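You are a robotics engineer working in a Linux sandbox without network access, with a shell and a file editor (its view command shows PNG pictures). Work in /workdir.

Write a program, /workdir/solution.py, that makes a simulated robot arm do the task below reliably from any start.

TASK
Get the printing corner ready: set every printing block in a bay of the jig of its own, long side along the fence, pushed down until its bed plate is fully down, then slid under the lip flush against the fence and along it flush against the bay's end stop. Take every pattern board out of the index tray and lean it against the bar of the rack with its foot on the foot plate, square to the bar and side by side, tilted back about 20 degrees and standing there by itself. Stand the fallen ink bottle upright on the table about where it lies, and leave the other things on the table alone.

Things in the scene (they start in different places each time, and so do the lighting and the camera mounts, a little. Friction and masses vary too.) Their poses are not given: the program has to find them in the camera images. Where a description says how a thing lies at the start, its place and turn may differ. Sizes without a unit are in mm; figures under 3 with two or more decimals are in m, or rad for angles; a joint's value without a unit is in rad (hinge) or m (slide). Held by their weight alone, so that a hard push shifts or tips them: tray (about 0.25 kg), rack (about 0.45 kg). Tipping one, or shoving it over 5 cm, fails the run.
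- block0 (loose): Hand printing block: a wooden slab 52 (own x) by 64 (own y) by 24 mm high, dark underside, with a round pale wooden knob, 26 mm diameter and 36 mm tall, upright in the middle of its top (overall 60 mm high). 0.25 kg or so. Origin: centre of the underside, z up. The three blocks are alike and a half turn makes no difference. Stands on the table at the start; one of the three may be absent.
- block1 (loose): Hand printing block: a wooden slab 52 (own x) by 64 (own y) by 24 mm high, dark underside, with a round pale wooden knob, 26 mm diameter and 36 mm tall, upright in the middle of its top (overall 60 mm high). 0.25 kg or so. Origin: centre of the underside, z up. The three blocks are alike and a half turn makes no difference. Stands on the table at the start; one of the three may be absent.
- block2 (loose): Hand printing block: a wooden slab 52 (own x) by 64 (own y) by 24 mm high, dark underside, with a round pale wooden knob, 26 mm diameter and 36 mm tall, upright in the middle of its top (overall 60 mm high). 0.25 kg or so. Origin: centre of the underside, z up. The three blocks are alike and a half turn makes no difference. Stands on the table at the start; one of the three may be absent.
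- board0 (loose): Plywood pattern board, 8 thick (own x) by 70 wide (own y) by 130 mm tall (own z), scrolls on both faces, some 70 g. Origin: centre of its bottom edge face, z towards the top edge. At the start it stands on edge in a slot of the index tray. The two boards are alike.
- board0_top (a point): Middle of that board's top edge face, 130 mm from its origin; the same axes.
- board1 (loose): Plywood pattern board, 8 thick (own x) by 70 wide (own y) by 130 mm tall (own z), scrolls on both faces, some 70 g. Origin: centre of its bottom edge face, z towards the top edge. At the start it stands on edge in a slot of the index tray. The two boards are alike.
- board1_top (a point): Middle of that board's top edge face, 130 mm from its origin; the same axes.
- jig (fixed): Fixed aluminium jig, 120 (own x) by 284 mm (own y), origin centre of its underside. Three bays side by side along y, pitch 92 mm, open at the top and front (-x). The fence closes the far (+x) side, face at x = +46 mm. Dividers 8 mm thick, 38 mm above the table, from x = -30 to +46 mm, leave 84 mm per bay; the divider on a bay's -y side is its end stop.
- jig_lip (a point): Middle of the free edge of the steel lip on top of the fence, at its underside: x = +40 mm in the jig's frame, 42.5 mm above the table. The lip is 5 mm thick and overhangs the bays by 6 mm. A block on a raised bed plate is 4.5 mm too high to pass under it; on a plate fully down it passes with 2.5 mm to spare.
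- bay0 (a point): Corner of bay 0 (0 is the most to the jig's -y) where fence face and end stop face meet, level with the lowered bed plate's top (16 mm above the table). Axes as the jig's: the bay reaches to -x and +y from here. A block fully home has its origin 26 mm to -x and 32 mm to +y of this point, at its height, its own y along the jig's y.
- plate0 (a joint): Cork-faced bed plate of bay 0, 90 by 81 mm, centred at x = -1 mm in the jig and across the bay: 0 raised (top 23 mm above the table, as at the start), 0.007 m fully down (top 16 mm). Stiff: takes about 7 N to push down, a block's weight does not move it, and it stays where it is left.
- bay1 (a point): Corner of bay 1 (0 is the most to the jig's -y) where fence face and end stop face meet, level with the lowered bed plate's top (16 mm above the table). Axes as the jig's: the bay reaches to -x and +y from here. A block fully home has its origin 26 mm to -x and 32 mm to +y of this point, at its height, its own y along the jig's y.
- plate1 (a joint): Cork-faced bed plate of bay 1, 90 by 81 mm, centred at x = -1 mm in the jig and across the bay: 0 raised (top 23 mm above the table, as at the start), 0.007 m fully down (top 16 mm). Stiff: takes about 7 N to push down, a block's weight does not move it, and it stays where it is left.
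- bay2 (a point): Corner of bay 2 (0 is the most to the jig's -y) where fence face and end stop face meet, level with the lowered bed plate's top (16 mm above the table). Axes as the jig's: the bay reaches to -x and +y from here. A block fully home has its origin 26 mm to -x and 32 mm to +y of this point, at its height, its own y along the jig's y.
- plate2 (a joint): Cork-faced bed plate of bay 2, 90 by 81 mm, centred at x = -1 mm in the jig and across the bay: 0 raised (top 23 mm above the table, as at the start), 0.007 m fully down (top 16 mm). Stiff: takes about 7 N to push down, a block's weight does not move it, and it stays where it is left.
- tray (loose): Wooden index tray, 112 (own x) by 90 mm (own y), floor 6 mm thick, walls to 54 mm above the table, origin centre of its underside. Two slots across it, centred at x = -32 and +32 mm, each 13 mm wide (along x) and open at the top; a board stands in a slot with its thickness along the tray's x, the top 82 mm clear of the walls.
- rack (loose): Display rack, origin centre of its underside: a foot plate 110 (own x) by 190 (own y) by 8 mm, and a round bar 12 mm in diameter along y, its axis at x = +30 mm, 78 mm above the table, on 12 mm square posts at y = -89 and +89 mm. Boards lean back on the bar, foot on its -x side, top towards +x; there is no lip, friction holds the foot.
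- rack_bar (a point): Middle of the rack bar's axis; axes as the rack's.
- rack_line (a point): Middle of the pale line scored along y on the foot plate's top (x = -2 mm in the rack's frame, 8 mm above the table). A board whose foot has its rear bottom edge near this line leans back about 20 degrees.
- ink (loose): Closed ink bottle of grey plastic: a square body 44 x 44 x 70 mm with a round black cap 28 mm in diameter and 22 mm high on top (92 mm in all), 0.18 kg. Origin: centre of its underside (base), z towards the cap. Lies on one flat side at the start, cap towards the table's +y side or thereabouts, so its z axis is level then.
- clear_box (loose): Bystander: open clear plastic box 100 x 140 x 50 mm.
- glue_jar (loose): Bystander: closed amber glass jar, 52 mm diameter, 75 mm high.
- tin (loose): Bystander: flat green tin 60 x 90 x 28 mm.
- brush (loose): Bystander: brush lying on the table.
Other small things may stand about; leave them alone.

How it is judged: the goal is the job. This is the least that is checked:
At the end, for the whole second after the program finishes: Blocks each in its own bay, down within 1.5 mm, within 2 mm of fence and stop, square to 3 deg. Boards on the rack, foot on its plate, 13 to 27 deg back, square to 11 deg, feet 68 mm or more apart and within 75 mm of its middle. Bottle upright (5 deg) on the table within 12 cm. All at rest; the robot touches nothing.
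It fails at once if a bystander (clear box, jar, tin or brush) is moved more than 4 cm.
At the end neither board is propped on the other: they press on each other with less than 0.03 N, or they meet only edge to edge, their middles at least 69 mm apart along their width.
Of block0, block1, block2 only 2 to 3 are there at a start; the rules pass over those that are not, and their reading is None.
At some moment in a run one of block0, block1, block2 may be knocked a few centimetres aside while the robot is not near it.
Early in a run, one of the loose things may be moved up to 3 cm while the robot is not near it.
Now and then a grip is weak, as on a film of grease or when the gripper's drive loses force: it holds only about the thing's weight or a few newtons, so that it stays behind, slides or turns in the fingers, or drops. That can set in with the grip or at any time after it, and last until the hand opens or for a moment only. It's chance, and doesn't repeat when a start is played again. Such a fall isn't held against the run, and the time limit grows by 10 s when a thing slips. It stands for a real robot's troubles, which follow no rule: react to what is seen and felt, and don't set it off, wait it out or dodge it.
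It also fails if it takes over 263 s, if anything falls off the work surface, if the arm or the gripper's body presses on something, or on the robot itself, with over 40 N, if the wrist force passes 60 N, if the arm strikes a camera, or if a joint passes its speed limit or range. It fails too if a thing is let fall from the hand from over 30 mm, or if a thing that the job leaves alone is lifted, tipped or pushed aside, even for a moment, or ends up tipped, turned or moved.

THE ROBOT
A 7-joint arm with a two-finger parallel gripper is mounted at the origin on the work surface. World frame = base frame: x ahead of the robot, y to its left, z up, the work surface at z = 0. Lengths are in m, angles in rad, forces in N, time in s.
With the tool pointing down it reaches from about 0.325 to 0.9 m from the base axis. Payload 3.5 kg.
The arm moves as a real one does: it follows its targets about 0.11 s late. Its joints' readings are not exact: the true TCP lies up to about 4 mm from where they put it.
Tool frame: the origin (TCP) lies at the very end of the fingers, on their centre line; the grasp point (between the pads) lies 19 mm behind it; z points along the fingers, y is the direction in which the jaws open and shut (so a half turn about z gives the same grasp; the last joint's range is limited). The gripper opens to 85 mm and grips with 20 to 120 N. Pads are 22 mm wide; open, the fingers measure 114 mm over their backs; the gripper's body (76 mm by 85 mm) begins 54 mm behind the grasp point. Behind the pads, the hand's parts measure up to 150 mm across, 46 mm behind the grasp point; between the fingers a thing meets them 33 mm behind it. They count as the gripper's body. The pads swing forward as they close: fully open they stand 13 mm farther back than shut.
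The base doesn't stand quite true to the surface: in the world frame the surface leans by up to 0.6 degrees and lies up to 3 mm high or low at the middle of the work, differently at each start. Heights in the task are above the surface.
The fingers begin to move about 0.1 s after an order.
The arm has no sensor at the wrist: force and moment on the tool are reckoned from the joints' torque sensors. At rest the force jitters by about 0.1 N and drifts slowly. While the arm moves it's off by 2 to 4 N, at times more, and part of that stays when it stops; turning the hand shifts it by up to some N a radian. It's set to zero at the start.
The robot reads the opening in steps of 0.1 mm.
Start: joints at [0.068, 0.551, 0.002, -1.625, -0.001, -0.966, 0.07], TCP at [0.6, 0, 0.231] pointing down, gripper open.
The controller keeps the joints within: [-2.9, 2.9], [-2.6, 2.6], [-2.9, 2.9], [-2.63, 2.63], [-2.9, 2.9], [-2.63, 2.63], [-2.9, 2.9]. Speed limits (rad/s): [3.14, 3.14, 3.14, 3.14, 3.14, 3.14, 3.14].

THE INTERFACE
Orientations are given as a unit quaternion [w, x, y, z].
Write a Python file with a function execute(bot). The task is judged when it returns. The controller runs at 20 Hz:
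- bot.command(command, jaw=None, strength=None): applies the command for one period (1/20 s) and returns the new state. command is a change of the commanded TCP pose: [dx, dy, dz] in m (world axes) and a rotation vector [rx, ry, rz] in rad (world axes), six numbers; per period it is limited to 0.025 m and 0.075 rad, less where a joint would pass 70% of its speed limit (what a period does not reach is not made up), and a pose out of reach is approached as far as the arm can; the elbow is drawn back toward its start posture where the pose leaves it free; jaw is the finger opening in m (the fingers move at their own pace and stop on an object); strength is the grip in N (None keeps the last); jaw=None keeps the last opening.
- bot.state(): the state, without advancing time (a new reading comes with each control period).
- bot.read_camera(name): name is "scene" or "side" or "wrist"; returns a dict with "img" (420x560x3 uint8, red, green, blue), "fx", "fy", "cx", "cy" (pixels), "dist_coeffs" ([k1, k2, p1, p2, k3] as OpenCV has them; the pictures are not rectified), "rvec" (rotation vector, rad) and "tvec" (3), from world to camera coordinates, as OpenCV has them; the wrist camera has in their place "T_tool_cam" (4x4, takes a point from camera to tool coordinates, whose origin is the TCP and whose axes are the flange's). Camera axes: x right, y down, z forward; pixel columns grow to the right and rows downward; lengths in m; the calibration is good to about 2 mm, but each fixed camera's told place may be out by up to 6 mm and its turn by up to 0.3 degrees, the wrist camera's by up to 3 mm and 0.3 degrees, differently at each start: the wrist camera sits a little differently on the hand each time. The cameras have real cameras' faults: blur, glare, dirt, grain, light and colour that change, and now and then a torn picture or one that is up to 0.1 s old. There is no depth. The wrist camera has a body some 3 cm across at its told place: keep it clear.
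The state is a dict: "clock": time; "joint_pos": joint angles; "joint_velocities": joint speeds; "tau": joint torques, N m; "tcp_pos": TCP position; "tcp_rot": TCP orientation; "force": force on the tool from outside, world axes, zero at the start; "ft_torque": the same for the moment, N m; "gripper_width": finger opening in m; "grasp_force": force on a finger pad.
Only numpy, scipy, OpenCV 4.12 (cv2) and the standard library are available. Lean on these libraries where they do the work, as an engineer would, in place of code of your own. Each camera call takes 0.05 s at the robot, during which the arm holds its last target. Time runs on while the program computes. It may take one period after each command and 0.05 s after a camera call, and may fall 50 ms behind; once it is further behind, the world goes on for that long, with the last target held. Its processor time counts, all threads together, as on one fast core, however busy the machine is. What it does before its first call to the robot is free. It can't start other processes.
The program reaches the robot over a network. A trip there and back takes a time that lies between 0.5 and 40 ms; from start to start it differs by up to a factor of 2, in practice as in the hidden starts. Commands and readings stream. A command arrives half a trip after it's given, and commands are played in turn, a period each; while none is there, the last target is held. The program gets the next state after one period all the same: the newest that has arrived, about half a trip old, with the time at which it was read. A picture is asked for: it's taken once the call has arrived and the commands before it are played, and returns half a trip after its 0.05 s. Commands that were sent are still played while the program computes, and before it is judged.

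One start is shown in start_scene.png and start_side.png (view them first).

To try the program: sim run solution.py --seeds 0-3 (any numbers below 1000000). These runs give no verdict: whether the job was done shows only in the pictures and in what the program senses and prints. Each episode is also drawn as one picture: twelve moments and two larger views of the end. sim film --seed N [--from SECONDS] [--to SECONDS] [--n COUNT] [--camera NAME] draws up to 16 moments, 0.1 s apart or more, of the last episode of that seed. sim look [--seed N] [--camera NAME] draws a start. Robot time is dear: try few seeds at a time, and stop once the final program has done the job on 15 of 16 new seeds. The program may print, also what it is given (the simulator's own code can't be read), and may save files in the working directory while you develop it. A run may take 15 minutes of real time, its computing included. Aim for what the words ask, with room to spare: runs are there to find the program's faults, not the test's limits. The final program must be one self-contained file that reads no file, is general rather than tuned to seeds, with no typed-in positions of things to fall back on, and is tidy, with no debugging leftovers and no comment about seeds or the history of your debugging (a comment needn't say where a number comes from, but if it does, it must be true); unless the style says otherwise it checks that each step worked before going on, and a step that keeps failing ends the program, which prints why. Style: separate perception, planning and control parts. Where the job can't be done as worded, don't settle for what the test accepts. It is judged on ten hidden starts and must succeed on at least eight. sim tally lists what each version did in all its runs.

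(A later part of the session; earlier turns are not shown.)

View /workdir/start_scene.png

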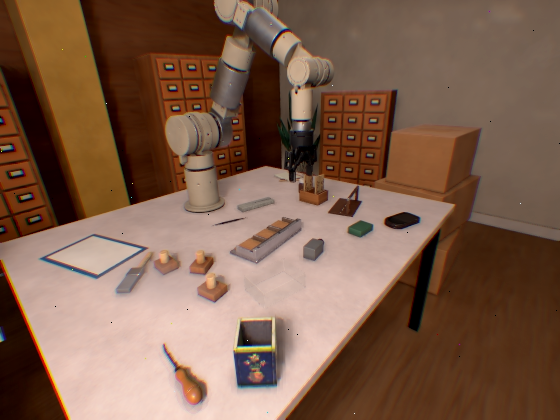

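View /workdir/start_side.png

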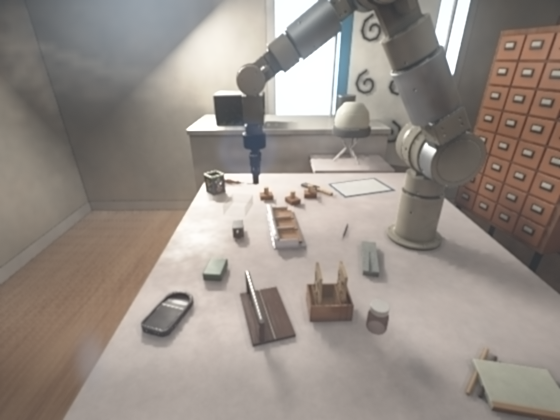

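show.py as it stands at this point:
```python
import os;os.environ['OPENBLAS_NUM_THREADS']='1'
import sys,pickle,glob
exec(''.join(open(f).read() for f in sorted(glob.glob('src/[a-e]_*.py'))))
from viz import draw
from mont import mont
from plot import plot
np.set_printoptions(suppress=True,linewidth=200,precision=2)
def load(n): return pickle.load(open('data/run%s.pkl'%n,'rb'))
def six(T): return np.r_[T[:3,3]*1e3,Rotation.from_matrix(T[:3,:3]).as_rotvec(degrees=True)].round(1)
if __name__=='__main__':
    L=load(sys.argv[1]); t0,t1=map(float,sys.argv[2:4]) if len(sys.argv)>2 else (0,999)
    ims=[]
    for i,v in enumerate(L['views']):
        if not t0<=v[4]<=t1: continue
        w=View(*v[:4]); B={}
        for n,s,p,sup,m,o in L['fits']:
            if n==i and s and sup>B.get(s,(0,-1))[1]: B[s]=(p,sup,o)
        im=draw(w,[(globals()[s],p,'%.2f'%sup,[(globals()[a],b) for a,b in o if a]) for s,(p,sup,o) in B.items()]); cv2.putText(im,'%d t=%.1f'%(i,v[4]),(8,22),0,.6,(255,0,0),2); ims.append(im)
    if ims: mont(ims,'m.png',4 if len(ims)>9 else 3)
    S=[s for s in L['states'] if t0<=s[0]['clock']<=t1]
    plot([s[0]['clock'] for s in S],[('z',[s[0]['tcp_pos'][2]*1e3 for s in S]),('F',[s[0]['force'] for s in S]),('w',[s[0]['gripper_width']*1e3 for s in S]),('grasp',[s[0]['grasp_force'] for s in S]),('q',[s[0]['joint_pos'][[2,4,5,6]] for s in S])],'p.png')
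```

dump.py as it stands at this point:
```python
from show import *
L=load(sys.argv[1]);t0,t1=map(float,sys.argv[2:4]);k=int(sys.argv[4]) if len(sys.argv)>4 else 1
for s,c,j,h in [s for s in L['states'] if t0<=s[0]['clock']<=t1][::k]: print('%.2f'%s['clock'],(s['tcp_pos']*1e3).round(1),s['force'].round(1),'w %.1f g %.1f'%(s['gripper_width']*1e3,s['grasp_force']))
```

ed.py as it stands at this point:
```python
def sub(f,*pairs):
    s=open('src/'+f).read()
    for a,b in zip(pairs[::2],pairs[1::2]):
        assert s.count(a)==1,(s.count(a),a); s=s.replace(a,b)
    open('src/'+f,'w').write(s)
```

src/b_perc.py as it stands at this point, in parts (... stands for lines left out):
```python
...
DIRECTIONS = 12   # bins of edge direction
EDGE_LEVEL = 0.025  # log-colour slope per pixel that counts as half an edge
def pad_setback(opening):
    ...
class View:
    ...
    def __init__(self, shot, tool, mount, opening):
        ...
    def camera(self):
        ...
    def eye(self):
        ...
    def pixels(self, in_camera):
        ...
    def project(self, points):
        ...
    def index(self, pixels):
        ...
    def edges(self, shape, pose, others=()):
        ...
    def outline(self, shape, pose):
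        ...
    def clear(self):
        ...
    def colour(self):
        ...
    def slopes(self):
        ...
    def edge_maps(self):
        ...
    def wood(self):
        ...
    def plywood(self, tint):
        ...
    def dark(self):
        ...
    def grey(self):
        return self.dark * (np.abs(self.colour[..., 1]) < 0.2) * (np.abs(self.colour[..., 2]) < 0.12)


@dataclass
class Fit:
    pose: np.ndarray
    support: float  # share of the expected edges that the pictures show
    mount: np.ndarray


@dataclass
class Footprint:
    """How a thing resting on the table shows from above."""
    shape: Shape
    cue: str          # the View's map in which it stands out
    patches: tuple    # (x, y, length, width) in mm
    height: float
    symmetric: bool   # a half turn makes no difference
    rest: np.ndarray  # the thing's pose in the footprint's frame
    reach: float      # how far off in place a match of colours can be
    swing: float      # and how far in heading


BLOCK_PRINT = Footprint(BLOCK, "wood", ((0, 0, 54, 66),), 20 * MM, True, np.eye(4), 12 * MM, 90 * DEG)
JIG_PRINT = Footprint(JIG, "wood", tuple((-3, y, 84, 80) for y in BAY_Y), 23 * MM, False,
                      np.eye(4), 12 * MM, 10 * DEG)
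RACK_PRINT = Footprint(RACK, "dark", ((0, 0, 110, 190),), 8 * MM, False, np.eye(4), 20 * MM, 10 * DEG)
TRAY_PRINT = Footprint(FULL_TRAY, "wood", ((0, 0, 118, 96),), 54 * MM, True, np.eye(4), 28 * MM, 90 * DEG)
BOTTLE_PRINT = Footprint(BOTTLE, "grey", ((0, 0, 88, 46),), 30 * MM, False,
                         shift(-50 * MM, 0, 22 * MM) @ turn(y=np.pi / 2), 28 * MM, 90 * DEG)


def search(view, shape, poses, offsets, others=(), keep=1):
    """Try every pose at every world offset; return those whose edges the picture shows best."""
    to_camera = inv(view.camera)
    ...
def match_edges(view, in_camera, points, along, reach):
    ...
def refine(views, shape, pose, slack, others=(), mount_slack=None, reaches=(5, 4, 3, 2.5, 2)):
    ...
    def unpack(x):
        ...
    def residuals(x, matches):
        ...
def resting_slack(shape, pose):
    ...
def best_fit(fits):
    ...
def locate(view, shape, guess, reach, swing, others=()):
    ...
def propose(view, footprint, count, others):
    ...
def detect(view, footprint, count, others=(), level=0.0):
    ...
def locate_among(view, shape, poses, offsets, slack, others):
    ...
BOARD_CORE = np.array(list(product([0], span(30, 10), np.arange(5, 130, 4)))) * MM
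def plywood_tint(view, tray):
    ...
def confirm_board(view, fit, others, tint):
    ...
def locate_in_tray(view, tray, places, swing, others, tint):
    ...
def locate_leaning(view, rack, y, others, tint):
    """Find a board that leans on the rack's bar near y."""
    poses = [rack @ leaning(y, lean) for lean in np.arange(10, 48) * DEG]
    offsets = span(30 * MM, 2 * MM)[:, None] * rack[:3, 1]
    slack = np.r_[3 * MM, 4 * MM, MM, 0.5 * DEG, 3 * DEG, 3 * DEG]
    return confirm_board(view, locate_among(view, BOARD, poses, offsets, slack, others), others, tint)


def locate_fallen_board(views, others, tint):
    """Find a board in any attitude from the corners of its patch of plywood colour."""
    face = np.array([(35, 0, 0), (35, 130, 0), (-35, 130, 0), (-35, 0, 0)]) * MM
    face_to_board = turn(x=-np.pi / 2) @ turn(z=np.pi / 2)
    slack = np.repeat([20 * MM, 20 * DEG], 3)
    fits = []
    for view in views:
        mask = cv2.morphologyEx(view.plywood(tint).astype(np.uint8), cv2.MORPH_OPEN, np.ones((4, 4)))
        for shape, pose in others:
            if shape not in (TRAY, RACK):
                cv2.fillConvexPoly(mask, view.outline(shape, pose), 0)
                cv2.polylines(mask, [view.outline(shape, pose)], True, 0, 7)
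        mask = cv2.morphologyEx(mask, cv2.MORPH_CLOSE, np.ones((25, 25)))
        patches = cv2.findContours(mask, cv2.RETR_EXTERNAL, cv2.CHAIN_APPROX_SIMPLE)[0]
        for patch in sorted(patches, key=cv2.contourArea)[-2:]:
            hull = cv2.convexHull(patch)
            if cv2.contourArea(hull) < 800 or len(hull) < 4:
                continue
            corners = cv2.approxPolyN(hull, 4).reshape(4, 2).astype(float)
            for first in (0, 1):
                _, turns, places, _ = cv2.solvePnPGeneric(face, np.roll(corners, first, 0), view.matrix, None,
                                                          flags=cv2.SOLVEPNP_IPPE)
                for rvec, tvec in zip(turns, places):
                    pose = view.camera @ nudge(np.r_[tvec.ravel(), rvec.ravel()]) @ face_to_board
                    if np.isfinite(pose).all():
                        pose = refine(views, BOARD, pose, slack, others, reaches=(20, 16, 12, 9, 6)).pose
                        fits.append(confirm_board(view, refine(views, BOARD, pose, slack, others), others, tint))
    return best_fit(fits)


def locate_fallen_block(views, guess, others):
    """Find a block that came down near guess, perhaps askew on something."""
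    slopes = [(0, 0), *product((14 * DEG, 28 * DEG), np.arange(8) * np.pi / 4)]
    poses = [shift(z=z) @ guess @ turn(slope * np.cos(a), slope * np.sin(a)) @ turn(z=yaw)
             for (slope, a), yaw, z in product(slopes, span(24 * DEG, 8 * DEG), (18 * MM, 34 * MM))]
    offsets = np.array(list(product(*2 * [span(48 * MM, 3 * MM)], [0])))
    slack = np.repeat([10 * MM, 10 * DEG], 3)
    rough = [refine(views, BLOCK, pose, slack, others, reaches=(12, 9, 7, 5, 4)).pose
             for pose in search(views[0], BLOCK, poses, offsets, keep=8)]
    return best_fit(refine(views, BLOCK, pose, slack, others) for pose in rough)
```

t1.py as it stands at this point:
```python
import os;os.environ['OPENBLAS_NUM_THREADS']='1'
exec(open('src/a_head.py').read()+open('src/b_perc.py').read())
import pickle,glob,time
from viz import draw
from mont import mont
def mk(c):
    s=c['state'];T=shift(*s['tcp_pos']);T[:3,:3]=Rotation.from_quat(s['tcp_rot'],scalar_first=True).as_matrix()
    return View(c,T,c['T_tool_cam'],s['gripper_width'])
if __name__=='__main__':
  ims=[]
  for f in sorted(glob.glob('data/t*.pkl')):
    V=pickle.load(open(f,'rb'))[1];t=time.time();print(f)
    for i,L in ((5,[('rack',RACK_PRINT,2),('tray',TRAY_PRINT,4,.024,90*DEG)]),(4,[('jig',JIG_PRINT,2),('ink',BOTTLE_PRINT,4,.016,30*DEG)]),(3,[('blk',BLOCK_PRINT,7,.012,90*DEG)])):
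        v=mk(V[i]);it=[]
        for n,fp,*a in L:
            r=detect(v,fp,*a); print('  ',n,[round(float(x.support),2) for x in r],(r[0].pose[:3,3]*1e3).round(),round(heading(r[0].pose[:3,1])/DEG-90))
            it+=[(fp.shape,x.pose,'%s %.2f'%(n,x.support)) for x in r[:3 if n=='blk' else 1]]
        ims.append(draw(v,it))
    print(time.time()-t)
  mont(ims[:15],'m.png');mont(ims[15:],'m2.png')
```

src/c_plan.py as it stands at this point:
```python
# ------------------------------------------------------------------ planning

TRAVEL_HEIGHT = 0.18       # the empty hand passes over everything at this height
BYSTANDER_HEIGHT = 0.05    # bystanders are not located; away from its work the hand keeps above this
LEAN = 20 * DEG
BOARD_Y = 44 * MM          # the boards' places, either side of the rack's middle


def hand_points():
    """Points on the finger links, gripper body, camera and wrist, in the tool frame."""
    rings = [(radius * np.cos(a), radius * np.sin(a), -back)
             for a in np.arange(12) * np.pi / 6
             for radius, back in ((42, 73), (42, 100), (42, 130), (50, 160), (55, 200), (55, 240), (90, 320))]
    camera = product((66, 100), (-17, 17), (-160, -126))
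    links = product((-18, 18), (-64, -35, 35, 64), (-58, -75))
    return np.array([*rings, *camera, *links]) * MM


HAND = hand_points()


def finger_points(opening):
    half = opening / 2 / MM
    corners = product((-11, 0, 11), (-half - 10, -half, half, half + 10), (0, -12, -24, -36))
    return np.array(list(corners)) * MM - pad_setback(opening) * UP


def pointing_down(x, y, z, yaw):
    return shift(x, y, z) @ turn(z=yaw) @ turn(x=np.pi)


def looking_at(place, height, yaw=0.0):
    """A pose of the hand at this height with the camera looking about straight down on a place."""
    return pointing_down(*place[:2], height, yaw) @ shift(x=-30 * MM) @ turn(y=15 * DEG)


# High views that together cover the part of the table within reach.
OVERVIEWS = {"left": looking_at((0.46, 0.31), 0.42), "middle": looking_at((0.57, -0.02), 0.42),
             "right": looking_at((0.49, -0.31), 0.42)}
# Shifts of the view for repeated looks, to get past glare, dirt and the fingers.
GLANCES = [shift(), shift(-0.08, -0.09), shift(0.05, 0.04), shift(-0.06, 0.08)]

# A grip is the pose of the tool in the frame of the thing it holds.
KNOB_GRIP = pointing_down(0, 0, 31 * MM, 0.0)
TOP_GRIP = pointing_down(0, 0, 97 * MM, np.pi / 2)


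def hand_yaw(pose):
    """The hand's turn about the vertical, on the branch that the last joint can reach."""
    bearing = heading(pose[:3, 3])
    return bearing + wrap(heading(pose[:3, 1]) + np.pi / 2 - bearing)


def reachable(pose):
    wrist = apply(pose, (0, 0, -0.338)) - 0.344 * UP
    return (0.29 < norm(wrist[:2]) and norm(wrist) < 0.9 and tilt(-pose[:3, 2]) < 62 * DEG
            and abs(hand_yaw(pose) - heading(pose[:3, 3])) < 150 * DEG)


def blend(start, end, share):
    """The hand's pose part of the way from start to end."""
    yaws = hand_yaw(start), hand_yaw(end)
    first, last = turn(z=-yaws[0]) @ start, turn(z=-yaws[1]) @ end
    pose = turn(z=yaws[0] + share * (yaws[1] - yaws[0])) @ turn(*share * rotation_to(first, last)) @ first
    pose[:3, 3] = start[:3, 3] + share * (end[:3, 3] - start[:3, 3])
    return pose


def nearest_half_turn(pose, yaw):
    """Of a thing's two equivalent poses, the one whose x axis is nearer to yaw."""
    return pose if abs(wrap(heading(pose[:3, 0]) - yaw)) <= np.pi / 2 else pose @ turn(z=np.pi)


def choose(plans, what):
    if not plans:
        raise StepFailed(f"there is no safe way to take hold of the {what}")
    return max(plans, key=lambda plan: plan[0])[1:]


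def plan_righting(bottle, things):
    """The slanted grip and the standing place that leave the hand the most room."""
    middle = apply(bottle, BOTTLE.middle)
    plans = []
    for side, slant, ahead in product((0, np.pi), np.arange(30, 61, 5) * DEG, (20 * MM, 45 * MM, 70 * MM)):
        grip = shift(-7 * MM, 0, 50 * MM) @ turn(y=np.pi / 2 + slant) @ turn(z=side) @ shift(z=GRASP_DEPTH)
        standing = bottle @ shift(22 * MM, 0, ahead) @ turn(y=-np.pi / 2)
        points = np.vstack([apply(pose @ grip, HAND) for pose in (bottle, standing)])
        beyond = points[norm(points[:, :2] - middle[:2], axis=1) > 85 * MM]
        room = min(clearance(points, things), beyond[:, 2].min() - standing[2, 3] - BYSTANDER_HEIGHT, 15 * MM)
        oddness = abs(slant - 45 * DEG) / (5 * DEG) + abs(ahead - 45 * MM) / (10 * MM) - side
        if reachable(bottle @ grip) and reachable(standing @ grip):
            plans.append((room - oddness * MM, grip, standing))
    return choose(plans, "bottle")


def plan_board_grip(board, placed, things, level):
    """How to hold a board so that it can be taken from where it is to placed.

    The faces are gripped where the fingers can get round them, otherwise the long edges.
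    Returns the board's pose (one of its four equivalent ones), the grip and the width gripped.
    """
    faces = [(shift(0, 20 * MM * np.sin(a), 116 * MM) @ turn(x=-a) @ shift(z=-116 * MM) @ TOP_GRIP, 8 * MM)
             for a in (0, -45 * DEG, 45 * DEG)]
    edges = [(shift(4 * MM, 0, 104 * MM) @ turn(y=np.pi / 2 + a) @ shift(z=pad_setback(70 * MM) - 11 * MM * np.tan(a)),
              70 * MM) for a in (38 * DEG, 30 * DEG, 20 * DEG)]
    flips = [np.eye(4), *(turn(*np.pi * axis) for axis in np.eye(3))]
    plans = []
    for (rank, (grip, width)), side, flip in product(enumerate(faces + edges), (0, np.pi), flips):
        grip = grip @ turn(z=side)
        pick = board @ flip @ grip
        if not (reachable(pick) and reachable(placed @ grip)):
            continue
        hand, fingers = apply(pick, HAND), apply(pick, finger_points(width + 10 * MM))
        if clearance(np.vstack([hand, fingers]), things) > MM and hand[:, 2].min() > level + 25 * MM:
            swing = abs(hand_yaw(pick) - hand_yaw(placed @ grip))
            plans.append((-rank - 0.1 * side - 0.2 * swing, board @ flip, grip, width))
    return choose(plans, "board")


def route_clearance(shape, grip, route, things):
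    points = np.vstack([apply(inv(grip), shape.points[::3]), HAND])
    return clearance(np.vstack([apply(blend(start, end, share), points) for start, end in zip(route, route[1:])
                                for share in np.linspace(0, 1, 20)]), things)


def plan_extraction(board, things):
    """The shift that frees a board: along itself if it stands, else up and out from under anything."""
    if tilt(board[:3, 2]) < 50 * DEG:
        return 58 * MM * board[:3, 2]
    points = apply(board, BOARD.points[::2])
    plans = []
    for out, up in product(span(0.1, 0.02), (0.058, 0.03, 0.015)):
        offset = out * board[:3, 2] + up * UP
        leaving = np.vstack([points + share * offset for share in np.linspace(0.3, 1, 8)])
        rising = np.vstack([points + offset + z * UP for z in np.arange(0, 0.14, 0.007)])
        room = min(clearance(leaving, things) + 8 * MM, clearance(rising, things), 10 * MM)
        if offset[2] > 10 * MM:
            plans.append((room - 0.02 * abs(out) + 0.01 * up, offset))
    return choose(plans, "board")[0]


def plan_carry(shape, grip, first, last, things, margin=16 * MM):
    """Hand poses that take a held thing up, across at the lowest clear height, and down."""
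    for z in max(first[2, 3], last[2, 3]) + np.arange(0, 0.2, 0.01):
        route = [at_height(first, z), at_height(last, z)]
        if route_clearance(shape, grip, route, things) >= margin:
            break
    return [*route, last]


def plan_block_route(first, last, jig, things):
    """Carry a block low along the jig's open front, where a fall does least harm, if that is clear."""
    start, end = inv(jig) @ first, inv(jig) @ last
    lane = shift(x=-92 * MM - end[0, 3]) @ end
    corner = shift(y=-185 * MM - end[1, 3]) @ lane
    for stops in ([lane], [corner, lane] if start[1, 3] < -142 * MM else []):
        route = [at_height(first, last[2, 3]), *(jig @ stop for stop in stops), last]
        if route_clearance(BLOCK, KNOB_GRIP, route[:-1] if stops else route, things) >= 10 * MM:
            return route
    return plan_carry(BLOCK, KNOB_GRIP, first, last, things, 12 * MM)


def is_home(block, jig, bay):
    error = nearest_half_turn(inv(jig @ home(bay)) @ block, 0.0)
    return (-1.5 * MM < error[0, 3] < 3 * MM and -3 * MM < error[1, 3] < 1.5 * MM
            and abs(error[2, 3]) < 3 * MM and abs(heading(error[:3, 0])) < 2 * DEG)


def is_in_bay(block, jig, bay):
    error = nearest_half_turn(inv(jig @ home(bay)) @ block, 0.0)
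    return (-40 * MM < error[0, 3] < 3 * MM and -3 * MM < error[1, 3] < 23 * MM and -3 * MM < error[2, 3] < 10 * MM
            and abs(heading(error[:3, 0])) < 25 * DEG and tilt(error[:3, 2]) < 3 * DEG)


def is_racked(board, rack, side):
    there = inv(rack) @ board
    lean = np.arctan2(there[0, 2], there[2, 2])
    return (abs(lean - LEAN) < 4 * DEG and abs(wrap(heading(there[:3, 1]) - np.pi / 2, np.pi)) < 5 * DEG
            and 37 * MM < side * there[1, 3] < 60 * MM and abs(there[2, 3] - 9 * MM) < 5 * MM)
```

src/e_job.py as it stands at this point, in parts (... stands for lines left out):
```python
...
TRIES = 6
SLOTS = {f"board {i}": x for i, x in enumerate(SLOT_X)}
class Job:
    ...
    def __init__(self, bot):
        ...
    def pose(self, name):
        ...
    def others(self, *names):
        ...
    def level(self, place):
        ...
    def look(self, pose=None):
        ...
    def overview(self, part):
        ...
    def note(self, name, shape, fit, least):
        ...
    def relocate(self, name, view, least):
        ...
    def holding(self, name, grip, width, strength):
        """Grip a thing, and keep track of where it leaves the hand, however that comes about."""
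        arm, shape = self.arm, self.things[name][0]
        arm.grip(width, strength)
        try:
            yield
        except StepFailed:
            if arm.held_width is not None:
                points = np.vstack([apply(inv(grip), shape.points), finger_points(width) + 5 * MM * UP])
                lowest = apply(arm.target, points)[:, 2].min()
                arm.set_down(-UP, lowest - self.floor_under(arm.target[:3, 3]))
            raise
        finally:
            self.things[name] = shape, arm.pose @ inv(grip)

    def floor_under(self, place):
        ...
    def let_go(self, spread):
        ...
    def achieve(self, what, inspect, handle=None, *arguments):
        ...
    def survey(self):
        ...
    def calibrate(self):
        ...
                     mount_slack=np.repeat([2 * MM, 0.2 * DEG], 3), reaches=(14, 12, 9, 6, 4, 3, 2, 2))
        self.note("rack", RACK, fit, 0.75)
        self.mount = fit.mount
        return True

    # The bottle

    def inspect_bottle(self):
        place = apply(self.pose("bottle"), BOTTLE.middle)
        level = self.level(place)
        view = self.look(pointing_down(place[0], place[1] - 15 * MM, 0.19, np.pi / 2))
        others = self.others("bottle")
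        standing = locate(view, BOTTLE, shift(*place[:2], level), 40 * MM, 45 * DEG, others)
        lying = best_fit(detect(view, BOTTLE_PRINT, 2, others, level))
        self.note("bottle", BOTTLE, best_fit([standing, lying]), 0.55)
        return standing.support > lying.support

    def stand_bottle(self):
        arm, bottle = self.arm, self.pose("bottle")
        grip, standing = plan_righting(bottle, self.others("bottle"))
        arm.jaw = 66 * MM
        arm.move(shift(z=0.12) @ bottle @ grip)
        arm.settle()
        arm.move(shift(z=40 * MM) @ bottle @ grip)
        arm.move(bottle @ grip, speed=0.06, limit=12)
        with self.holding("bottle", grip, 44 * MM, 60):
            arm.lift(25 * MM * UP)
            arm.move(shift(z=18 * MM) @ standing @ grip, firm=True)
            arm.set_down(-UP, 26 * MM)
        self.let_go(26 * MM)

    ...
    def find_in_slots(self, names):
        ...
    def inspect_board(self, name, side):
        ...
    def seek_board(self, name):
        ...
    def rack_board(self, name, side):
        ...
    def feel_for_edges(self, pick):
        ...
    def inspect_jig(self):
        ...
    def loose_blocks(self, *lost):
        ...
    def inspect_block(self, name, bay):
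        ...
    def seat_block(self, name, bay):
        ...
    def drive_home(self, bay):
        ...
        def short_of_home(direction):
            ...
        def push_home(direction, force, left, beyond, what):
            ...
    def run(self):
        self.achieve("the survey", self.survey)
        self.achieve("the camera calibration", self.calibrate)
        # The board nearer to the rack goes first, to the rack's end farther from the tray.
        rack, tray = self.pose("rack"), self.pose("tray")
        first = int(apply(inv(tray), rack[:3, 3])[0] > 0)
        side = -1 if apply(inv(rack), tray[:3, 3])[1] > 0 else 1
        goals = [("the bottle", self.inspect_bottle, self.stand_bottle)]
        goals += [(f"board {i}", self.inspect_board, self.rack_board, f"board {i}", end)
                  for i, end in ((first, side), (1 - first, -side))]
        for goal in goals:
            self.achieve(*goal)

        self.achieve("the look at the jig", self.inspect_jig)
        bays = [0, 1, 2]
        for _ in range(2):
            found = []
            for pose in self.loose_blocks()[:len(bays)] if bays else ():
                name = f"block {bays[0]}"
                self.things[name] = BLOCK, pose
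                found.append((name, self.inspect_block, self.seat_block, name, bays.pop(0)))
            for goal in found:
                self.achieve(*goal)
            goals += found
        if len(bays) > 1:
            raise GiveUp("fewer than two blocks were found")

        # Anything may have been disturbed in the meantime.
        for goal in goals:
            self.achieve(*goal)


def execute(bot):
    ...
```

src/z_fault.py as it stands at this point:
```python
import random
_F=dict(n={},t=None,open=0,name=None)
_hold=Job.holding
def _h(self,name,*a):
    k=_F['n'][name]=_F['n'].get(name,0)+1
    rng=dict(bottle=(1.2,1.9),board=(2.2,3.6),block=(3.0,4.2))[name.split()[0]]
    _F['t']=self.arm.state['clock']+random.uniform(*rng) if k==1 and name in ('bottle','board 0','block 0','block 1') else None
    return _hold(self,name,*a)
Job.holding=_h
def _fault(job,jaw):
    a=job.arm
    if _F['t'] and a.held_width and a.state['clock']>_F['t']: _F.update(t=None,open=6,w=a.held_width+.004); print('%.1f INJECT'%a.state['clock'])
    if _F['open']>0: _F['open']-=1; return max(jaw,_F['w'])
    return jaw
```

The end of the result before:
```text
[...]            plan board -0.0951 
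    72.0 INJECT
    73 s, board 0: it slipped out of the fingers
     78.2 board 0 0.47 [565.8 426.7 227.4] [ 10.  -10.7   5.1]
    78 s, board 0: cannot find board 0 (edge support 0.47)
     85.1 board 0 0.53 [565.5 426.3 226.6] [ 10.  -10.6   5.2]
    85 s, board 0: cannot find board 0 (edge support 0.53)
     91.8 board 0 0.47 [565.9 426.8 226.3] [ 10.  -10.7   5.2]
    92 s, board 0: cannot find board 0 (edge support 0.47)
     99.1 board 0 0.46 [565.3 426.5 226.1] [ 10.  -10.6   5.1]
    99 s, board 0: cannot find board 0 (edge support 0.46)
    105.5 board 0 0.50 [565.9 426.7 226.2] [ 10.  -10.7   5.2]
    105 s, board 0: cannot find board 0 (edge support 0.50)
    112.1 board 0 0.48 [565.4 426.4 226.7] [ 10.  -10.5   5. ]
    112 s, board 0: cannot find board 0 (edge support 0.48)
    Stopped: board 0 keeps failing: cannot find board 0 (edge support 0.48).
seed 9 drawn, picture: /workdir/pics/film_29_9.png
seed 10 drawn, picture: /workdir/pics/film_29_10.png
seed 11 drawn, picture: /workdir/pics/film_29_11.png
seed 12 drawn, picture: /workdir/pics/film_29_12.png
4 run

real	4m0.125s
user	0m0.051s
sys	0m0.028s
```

```bash
cd /workdir; python3 show.py 11 67 72; cp m.png m1.png; python3 show.py 12 74 79; cp m.png m2.png; python3 show.py 12 15 31; python3 -c "
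import cv2,numpy as np; cv2.imwrite('m.png',np.vstack([cv2.imread(f) for f in ('m1.png','m2.png','m.png')]))"; python3 dump.py 11 75 76.6 2
```

View /workdir/m.png

```text
75.02 [518.4 306.  150.3] [2.7 1.  2.8] w 80.0 g 0.0
75.12 [517.9 305.8 125.5] [ 2.  -1.1  0.9] w 80.0 g 0.0
75.22 [516.9 305.4  94.5] [ 0.7 -1.6  1.6] w 80.0 g 0.0
75.32 [515.4 304.8  67. ] [ 0.3 -3.  -0.5] w 80.0 g 0.0
75.42 [514.7 304.5  51.1] [ 3.2 -0.2 -0.7] w 80.0 g 0.0
75.52 [516.2 305.   47.6] [ 1.  -1.4  1. ] w 80.0 g 0.0
75.62 [517.5 305.4  48.4] [ 1.6 -0.5  1.3] w 80.0 g 0.0
75.72 [517.8 305.5  48.4] [ 1.4 -0.6  1.3] w 80.0 g 0.0
75.82 [517.8 305.5  46.8] [ 1.  -0.9  1.2] w 80.0 g 0.0
75.92 [517.8 305.5  43.3] [ 1.7 -0.9  0.6] w 80.0 g 0.0
76.02 [516.3 305.3  38.6] [-1.5  0.2  5.4] w 80.0 g 0.0
76.12 [516.1 305.5  34.2] [ 0.3  1.1 22.4] w 80.0 g 0.0
76.22 [515.7 305.5  33.7] [-1.3 -0.  33.7] w 80.0 g 0.0
76.32 [515.9 305.5  34.1] [-0.8 -0.   3.3] w 80.0 g 0.0
76.42 [516.9 305.2  34.9] [1.2 0.4 1.5] w 81.9 g 0.0
76.52 [516.4 305.   34.9] [1.2 0.1 0.7] w 83.9 g 0.0
```

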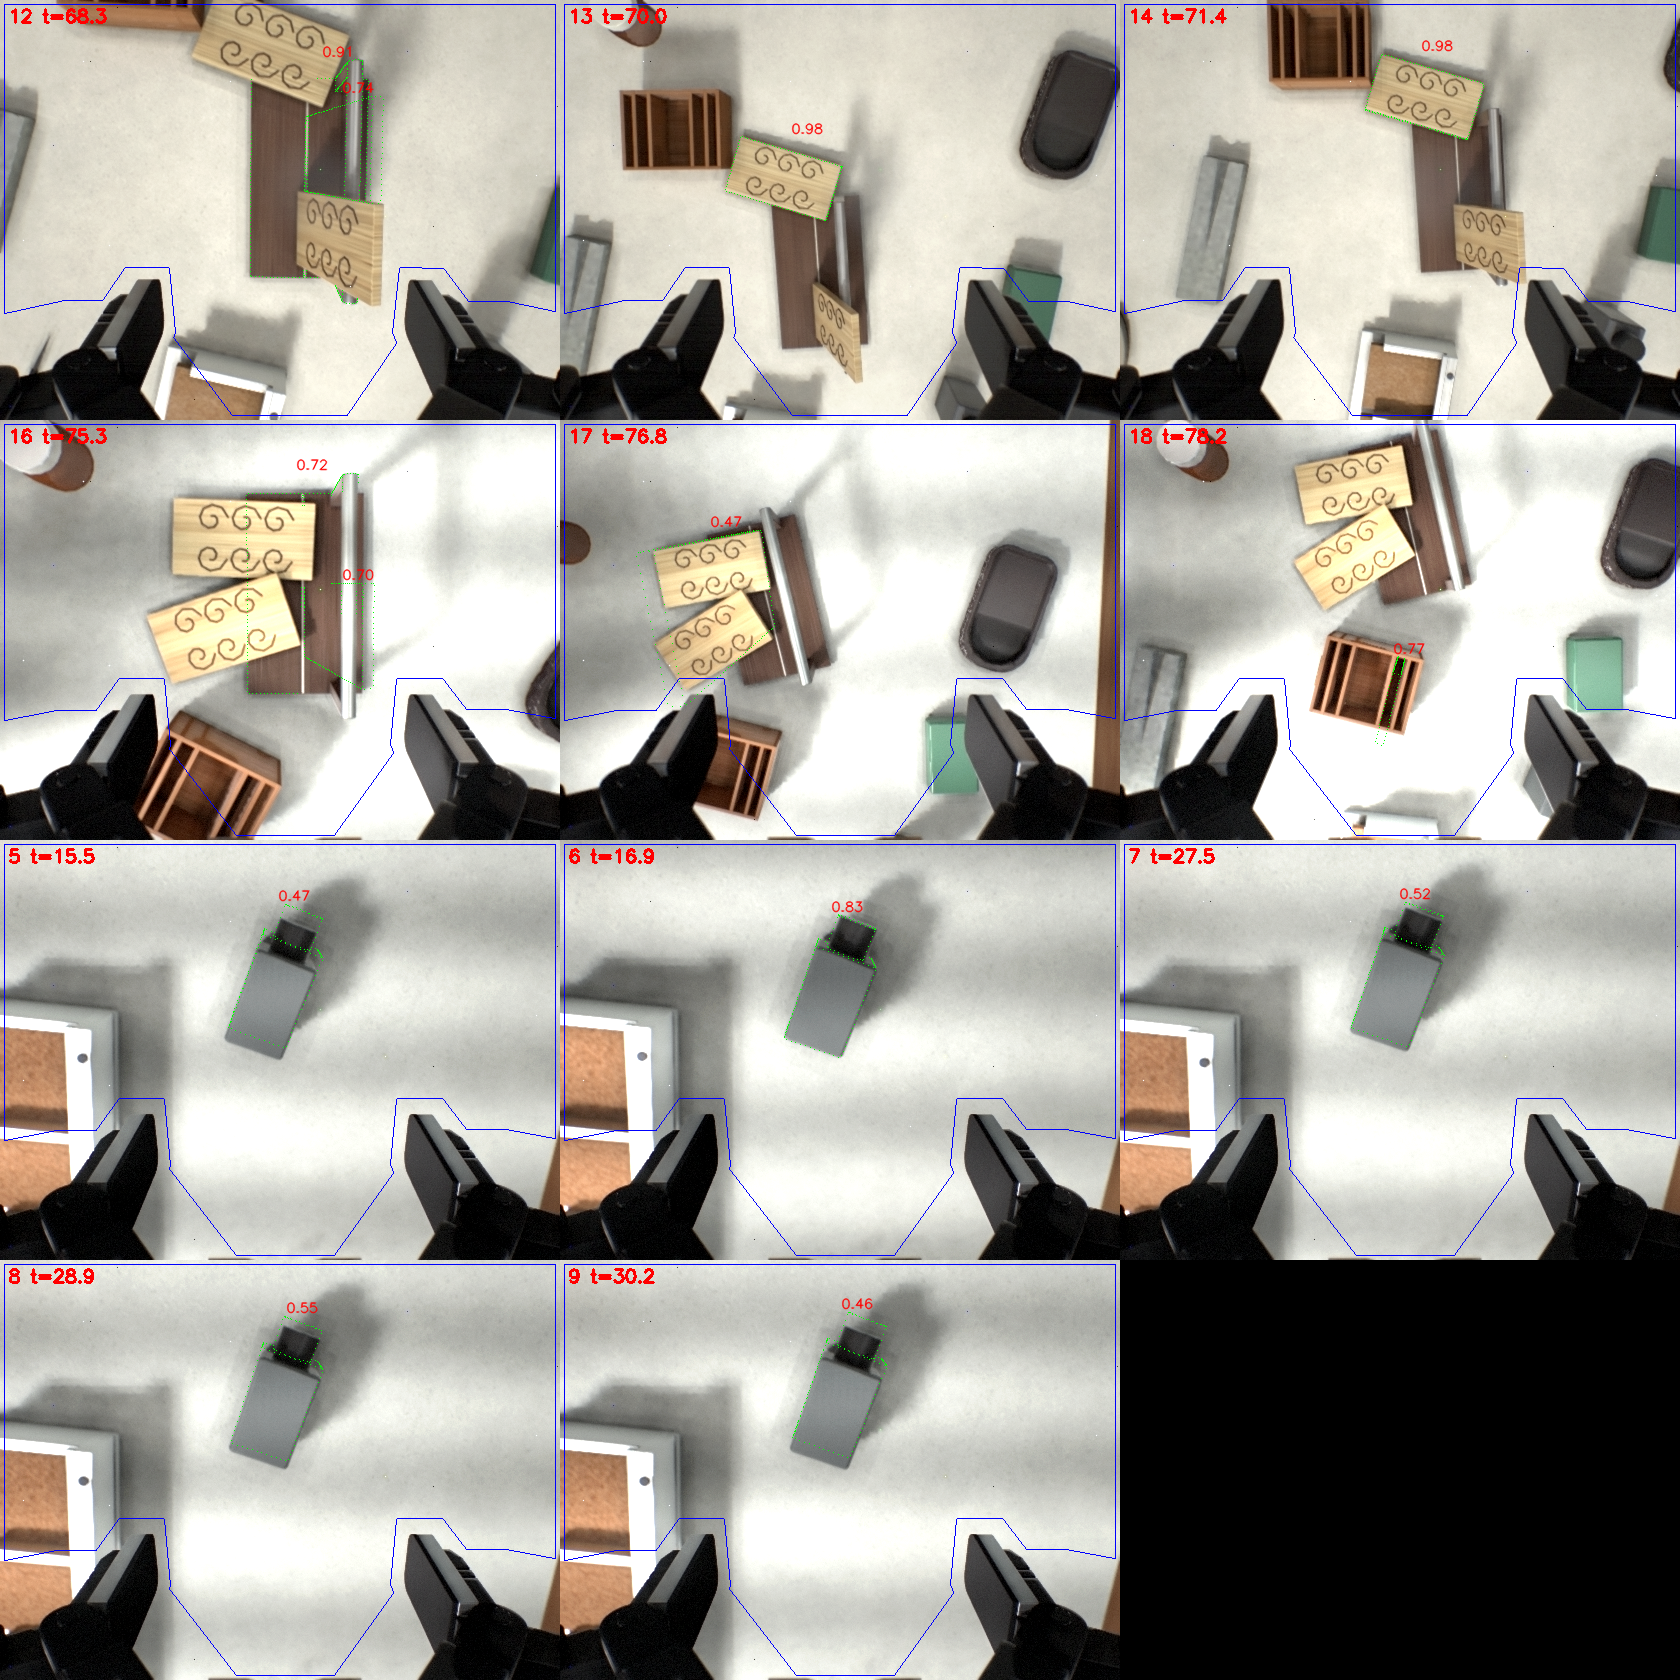

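```bash
cd /workdir; python3 - <<'E'
from ed import sub
sub('b_perc.py','shift(-50 * MM, 0, 22 * MM) @ turn(y=np.pi / 2), 28 * MM','shift(-56 * MM, 0, 22 * MM) @ turn(y=np.pi / 2), 42 * MM')
s=open('src/b_perc.py').read()
a=s.index('def locate_fallen_board');b=s.index('def locate_fallen_block')
s=s[:a]+'''def plywood_patches(view, others, tint):
    """Hulls of the largest patches of plywood colour that no known thing explains."""
    mask = cv2.morphologyEx(view.plywood(tint).astype(np.uint8), cv2.MORPH_OPEN, np.ones((4, 4)))
    for shape, pose in others:
        if shape not in (TRAY, RACK):
            cv2.fillConvexPoly(mask, view.outline(shape, pose), 0)
            cv2.polylines(mask, [view.outline(shape, pose)], True, 0, 7)
    mask = cv2.morphologyEx(mask, cv2.MORPH_CLOSE, np.ones((25, 25)))
    hulls = map(cv2.convexHull, cv2.findContours(mask, cv2.RETR_EXTERNAL, cv2.CHAIN_APPROX_SIMPLE)[0])
    return sorted((hull for hull in hulls if len(hull) >= 4 and cv2.contourArea(hull) > 800), key=cv2.contourArea)[-3:]


def board_guesses(view, patch, level):
    """Poses of a board whose corners are the patch's, or that lies flat somewhere in it."""
    face = np.array([(35, 0, 0), (35, 130, 0), (-35, 130, 0), (-35, 0, 0)]) * MM
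    board_in_face = turn(x=-np.pi / 2) @ turn(z=np.pi / 2)
    corners = cv2.approxPolyN(patch, 4).reshape(4, 2).astype(float)
    guesses = []
    for first in (0, 1):
        _, turns, places, _ = cv2.solvePnPGeneric(face, np.roll(corners, first, 0), view.matrix, None,
                                                  flags=cv2.SOLVEPNP_IPPE)
        guesses += [view.camera @ nudge(np.r_[place.ravel(), rotation.ravel()]) @ board_in_face
                    for rotation, place in zip(turns, places)]
    ray = view.camera[:3, :3] @ inv(view.matrix) @ [*corners.mean(0), 1]
    middle = view.eye + ray * (level + 9 * MM - view.eye[2]) / ray[2]
    flat = [shift(*middle) @ turn(z=a) @ turn(y=np.pi / 2) @ shift(*-BOARD.middle) for a in span(np.pi / 2, 4 * DEG)]
    guesses += search(view, BOARD, flat, np.array(list(product(*2 * [span(56 * MM, 4 * MM)], [0]))), keep=2)
    return [pose for pose in guesses if -0.04 < apply(pose, BOARD.middle)[2] - level < 0.13]


def locate_fallen_board(views, level, others, tint):
    """Find a board in any attitude."""
    slack = np.repeat([20 * MM, 20 * DEG], 3)
    fits = []
    for view in views:
        for patch in plywood_patches(view, others, tint):
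            for guess in board_guesses(view, patch, level):
                rough = refine(views, BOARD, guess, slack, others, reaches=(18, 14, 10, 7, 5)).pose
                fits.append(confirm_board(view, refine(views, BOARD, rough, slack, others), others, tint))
    return best_fit(fits)


'''+s[b:]
open('src/b_perc.py','w').write(s)

s=open('src/c_plan.py').read()
a=s.index('def hand_points');b=s.index('def pointing_down')
s=s[:a]+'''def hand_shape(opening):
    """The fingers, their links, the gripper's body, the camera and the wrist, in the tool frame."""
    half, tip = opening / 2 / MM, -pad_setback(opening) / MM
    return Shape(box(-11, 11, half, half + 10, tip - 38, tip), box(-11, 11, -half - 10, -half, tip - 38, tip),
                 box(-18, 18, -half - 22, half + 22, -58, tip - 38), box(-19, 19, -66, 66, -110, -58),
                 cylinder(42, -150, -73, corners=12), cylinder(55, -260, -150, corners=12),
                 cylinder(90, -340, -260, corners=12), box(66, 100, -17, 17, -160, -126))


HAND = hand_shape(0.05).points[::8]


def hand_clearance(hand, pose, things):
    return min(clearance(apply(pose, hand.points[::4]), things),
               *(clearance(apply(place, shape.points[::2]), [(hand, pose)]) for shape, place in things))


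'''+s[b:]
a=s.index('def plan_righting');b=s.index('def route_clearance')
s=s[:a]+'''def plan_righting(bottle, origin, things):
    """The slanted grip, and the standing place near origin, that leave the hand the most room."""
    middle, hand = apply(bottle, BOTTLE.middle), hand_shape(70 * MM)
    plans = []
    for side, slant, ahead in product((0, np.pi), np.arange(30, 61, 7.5) * DEG, (20 * MM, 45 * MM, 65 * MM)):
        grip = shift(-7 * MM, 0, 50 * MM) @ turn(y=np.pi / 2 + slant) @ turn(z=side) @ shift(z=GRASP_DEPTH)
        standing = bottle @ shift(22 * MM, 0, ahead) @ turn(y=-np.pi / 2)
        poses = bottle @ grip, standing @ grip
        if not all(map(reachable, poses)):
            continue
        points = np.vstack([apply(pose, hand.points) for pose in poses])
        beyond = points[norm(points[:, :2] - middle[:2], axis=1) > 95 * MM]
        room = min(*(hand_clearance(hand, pose, things) for pose in poses),
                   beyond[:, 2].min() - standing[2, 3] - BYSTANDER_HEIGHT, 15 * MM)
        strayed = max(0.0, norm((standing - origin)[:2, 3]) - 75 * MM)
        oddness = abs(slant - 45 * DEG) / (5 * DEG) + abs(ahead - 45 * MM) / (10 * MM) - side
        plans.append((room - strayed - oddness * MM, grip, standing))
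    return choose(plans, "bottle")


def board_grips():
    """Grips on a board and their widths, the best first: on its faces, then on its long edges."""
    for slant in (0, -45 * DEG, 45 * DEG):
        yield shift(0, 20 * MM * np.sin(slant), 116 * MM) @ turn(x=-slant) @ shift(z=-116 * MM) @ TOP_GRIP, 8 * MM
    for slant, along in product(np.array([38, 30, 20, 12]) * DEG, np.array([104, 80, 55]) * MM):
        tip = pad_setback(70 * MM) - 11 * MM * np.tan(slant)
        yield shift(3 * MM, 0, along) @ turn(y=np.pi / 2 + slant) @ shift(z=tip), 70 * MM


def plan_board_grip(board, placed, things, level):
    """How to hold a board so that it can be taken from where it is to placed.

    Returns the board's pose (one of its four equivalent ones), the grip and the width gripped.
    """
    flips = [np.eye(4), *(shift(*BOARD.middle) @ turn(*np.pi * axis) @ shift(*-BOARD.middle) for axis in np.eye(3))]
    plans = []
    for basic, width in board_grips():
        hand = hand_shape(width + 10 * MM)
        for side, flip in product((0, np.pi), flips):
            grip = basic @ turn(z=side)
            poses = shift(z=5 * MM) @ board @ flip @ grip, placed @ grip
            if (all(reachable(pose) and hand_clearance(hand, pose, things) > MM for pose in poses)
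                    and apply(poses[0], hand.points)[:, 2].min() > level):
                swing = abs(hand_yaw(poses[0]) - hand_yaw(poses[1]))
                plans.append((-side - 2 * swing, board @ flip, grip, width))
        if plans:
            break
    return choose(plans, "board")


'''+s[b:]
open('src/c_plan.py','w').write(s)
sub('e_job.py','finger_points(width) + 5 * MM * UP','HAND + 5 * MM * UP','locate_fallen_board(views, others','locate_fallen_board(views, self.level(place), others',
'def inspect_bottle(self):','def inspect_bottle(self, origin):','def stand_bottle(self):','def stand_bottle(self, origin):','plan_righting(bottle, self','plan_righting(bottle, origin, self',
'self.stand_bottle)]','self.stand_bottle, self.pose("bottle"))]',
'''        return standing.support > lying.support
''','''        upright = standing.support > lying.support
        if upright and norm((standing.pose - origin)[:2, 3]) > 0.11:
            raise GiveUp("the bottle stands too far from where it lay")
        return upright
''','best_fit([standing, lying]), 0.55','best_fit([standing, lying]), 0.5')
sub('z_fault.py',"board=(2.2,3.6)","board=(2.3,3.1)","('bottle','board 0','block 0','block 1')","('board 0',)")
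open('src/z_fault.py','a').write('''
def _stop(self): raise GiveUp('test ends')
Job.inspect_jig=_stop
''')
E
cat > t9.py <<'E'
from show import *
import time
for seed in range(2,13):
    L=load(seed); out=[]
    for n,v in enumerate(L['views']):
        F=[f for f in L['fits'] if f[0]==n and f[1]=='BOTTLE']
        if not F or n==0: continue
        f=max(F,key=lambda f:f[3]); w=View(*v[:4]); pl=apply(f[2],BOTTLE.middle); lev=f[2][2,3]-(.022 if f[2][2,2]<.5 else 0)
        t=time.time();out.append('%.2f/%.2f'%(locate(w, BOTTLE, shift(*pl[:2], lev), 40 * MM, 45 * DEG).support,best_fit(detect(w,BOTTLE_PRINT,2,[(globals()[a],b) for a,b in F[0][5]],lev)).support))
    print(seed,out,round(time.time()-t,1))
for seed,ns in ((7,(9,10)),(11,(13,14)),(12,(17,18))):
    L=load(seed);V=[View(*L['views'][n][:4]) for n in ns];o=[(globals()[a],b) for a,b in [f for f in L['fits'] if f[0]==ns[0]][0][5]]
    rack=[p for s,p in o if s is RACK][0];t=time.time()
    f=locate_fallen_board(V,rack[2,3],o,{7:.005,11:.04,12:.04}[seed]);print(f.support,six(f.pose),time.time()-t)
    b,g,w=plan_board_grip(f.pose,rack@leaning({7:.044,11:.044,12:-.044}[seed],LEAN),o,rack[2,3]);print(six(g),six(b@g),w,plan_extraction(b,o),time.time()-t)
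E
python3 t9.py
```

```text
2 ['0.32/0.68', '0.79/0.41', '0.80/0.43'] 1.5
3 ['0.38/0.65', '0.86/0.54', '0.90/0.44'] 1.3
4 ['0.39/0.77', '0.89/0.45', '0.88/0.39'] 1.5
5 ['0.47/0.78', '0.85/0.55', '0.85/0.50'] 1.4
6 ['0.37/0.73', '0.93/0.37'] 1.3
7 ['0.35/0.74', '0.89/0.52'] 1.4
8 ['0.40/0.65', '0.86/0.38', '0.92/0.44'] 1.2
9 ['0.37/0.75', '0.30/0.72', '0.86/0.48', '0.84/0.51'] 1.4
10 ['0.37/0.78', '0.37/0.83', '0.45/0.86', '0.91/0.44', '0.87/0.42'] 1.3
11 ['0.42/0.74', '0.33/0.76', '0.84/0.50'] 1.5
12 ['0.32/0.82', '0.34/0.81', '0.39/0.88', '0.39/0.85', '0.38/0.86', '0.35/0.86', '0.91/0.51'] 1.3
0.9760765550239234 [611.8 346.6  20.7   1.8 -90.6   2.8] 0.9657917022705078
Traceback (most recent call last):
  File "/workdir/t9.py", line 15, in <module>
    b,g,w=plan_board_grip(f.pose,rack@leaning({7:.044,11:.044,12:-.044}[seed],LEAN),o,rack[2,3]);print(six(g),six(b@g),w,plan_extraction(b,o),time.time()-t)
          ~~~~~~~~~~~~~~~^^^^^^^^^^^^^^^^^^^^^^^^^^^^^^^^^^^^^^^^^^^^^^^^^^^^^^^^^^^^^^^^^^^^^^^
  File "<string>", line 707, in plan_board_grip
  File "<string>", line 656, in choose
show.StepFailed: there is no safe way to take hold of the board
```

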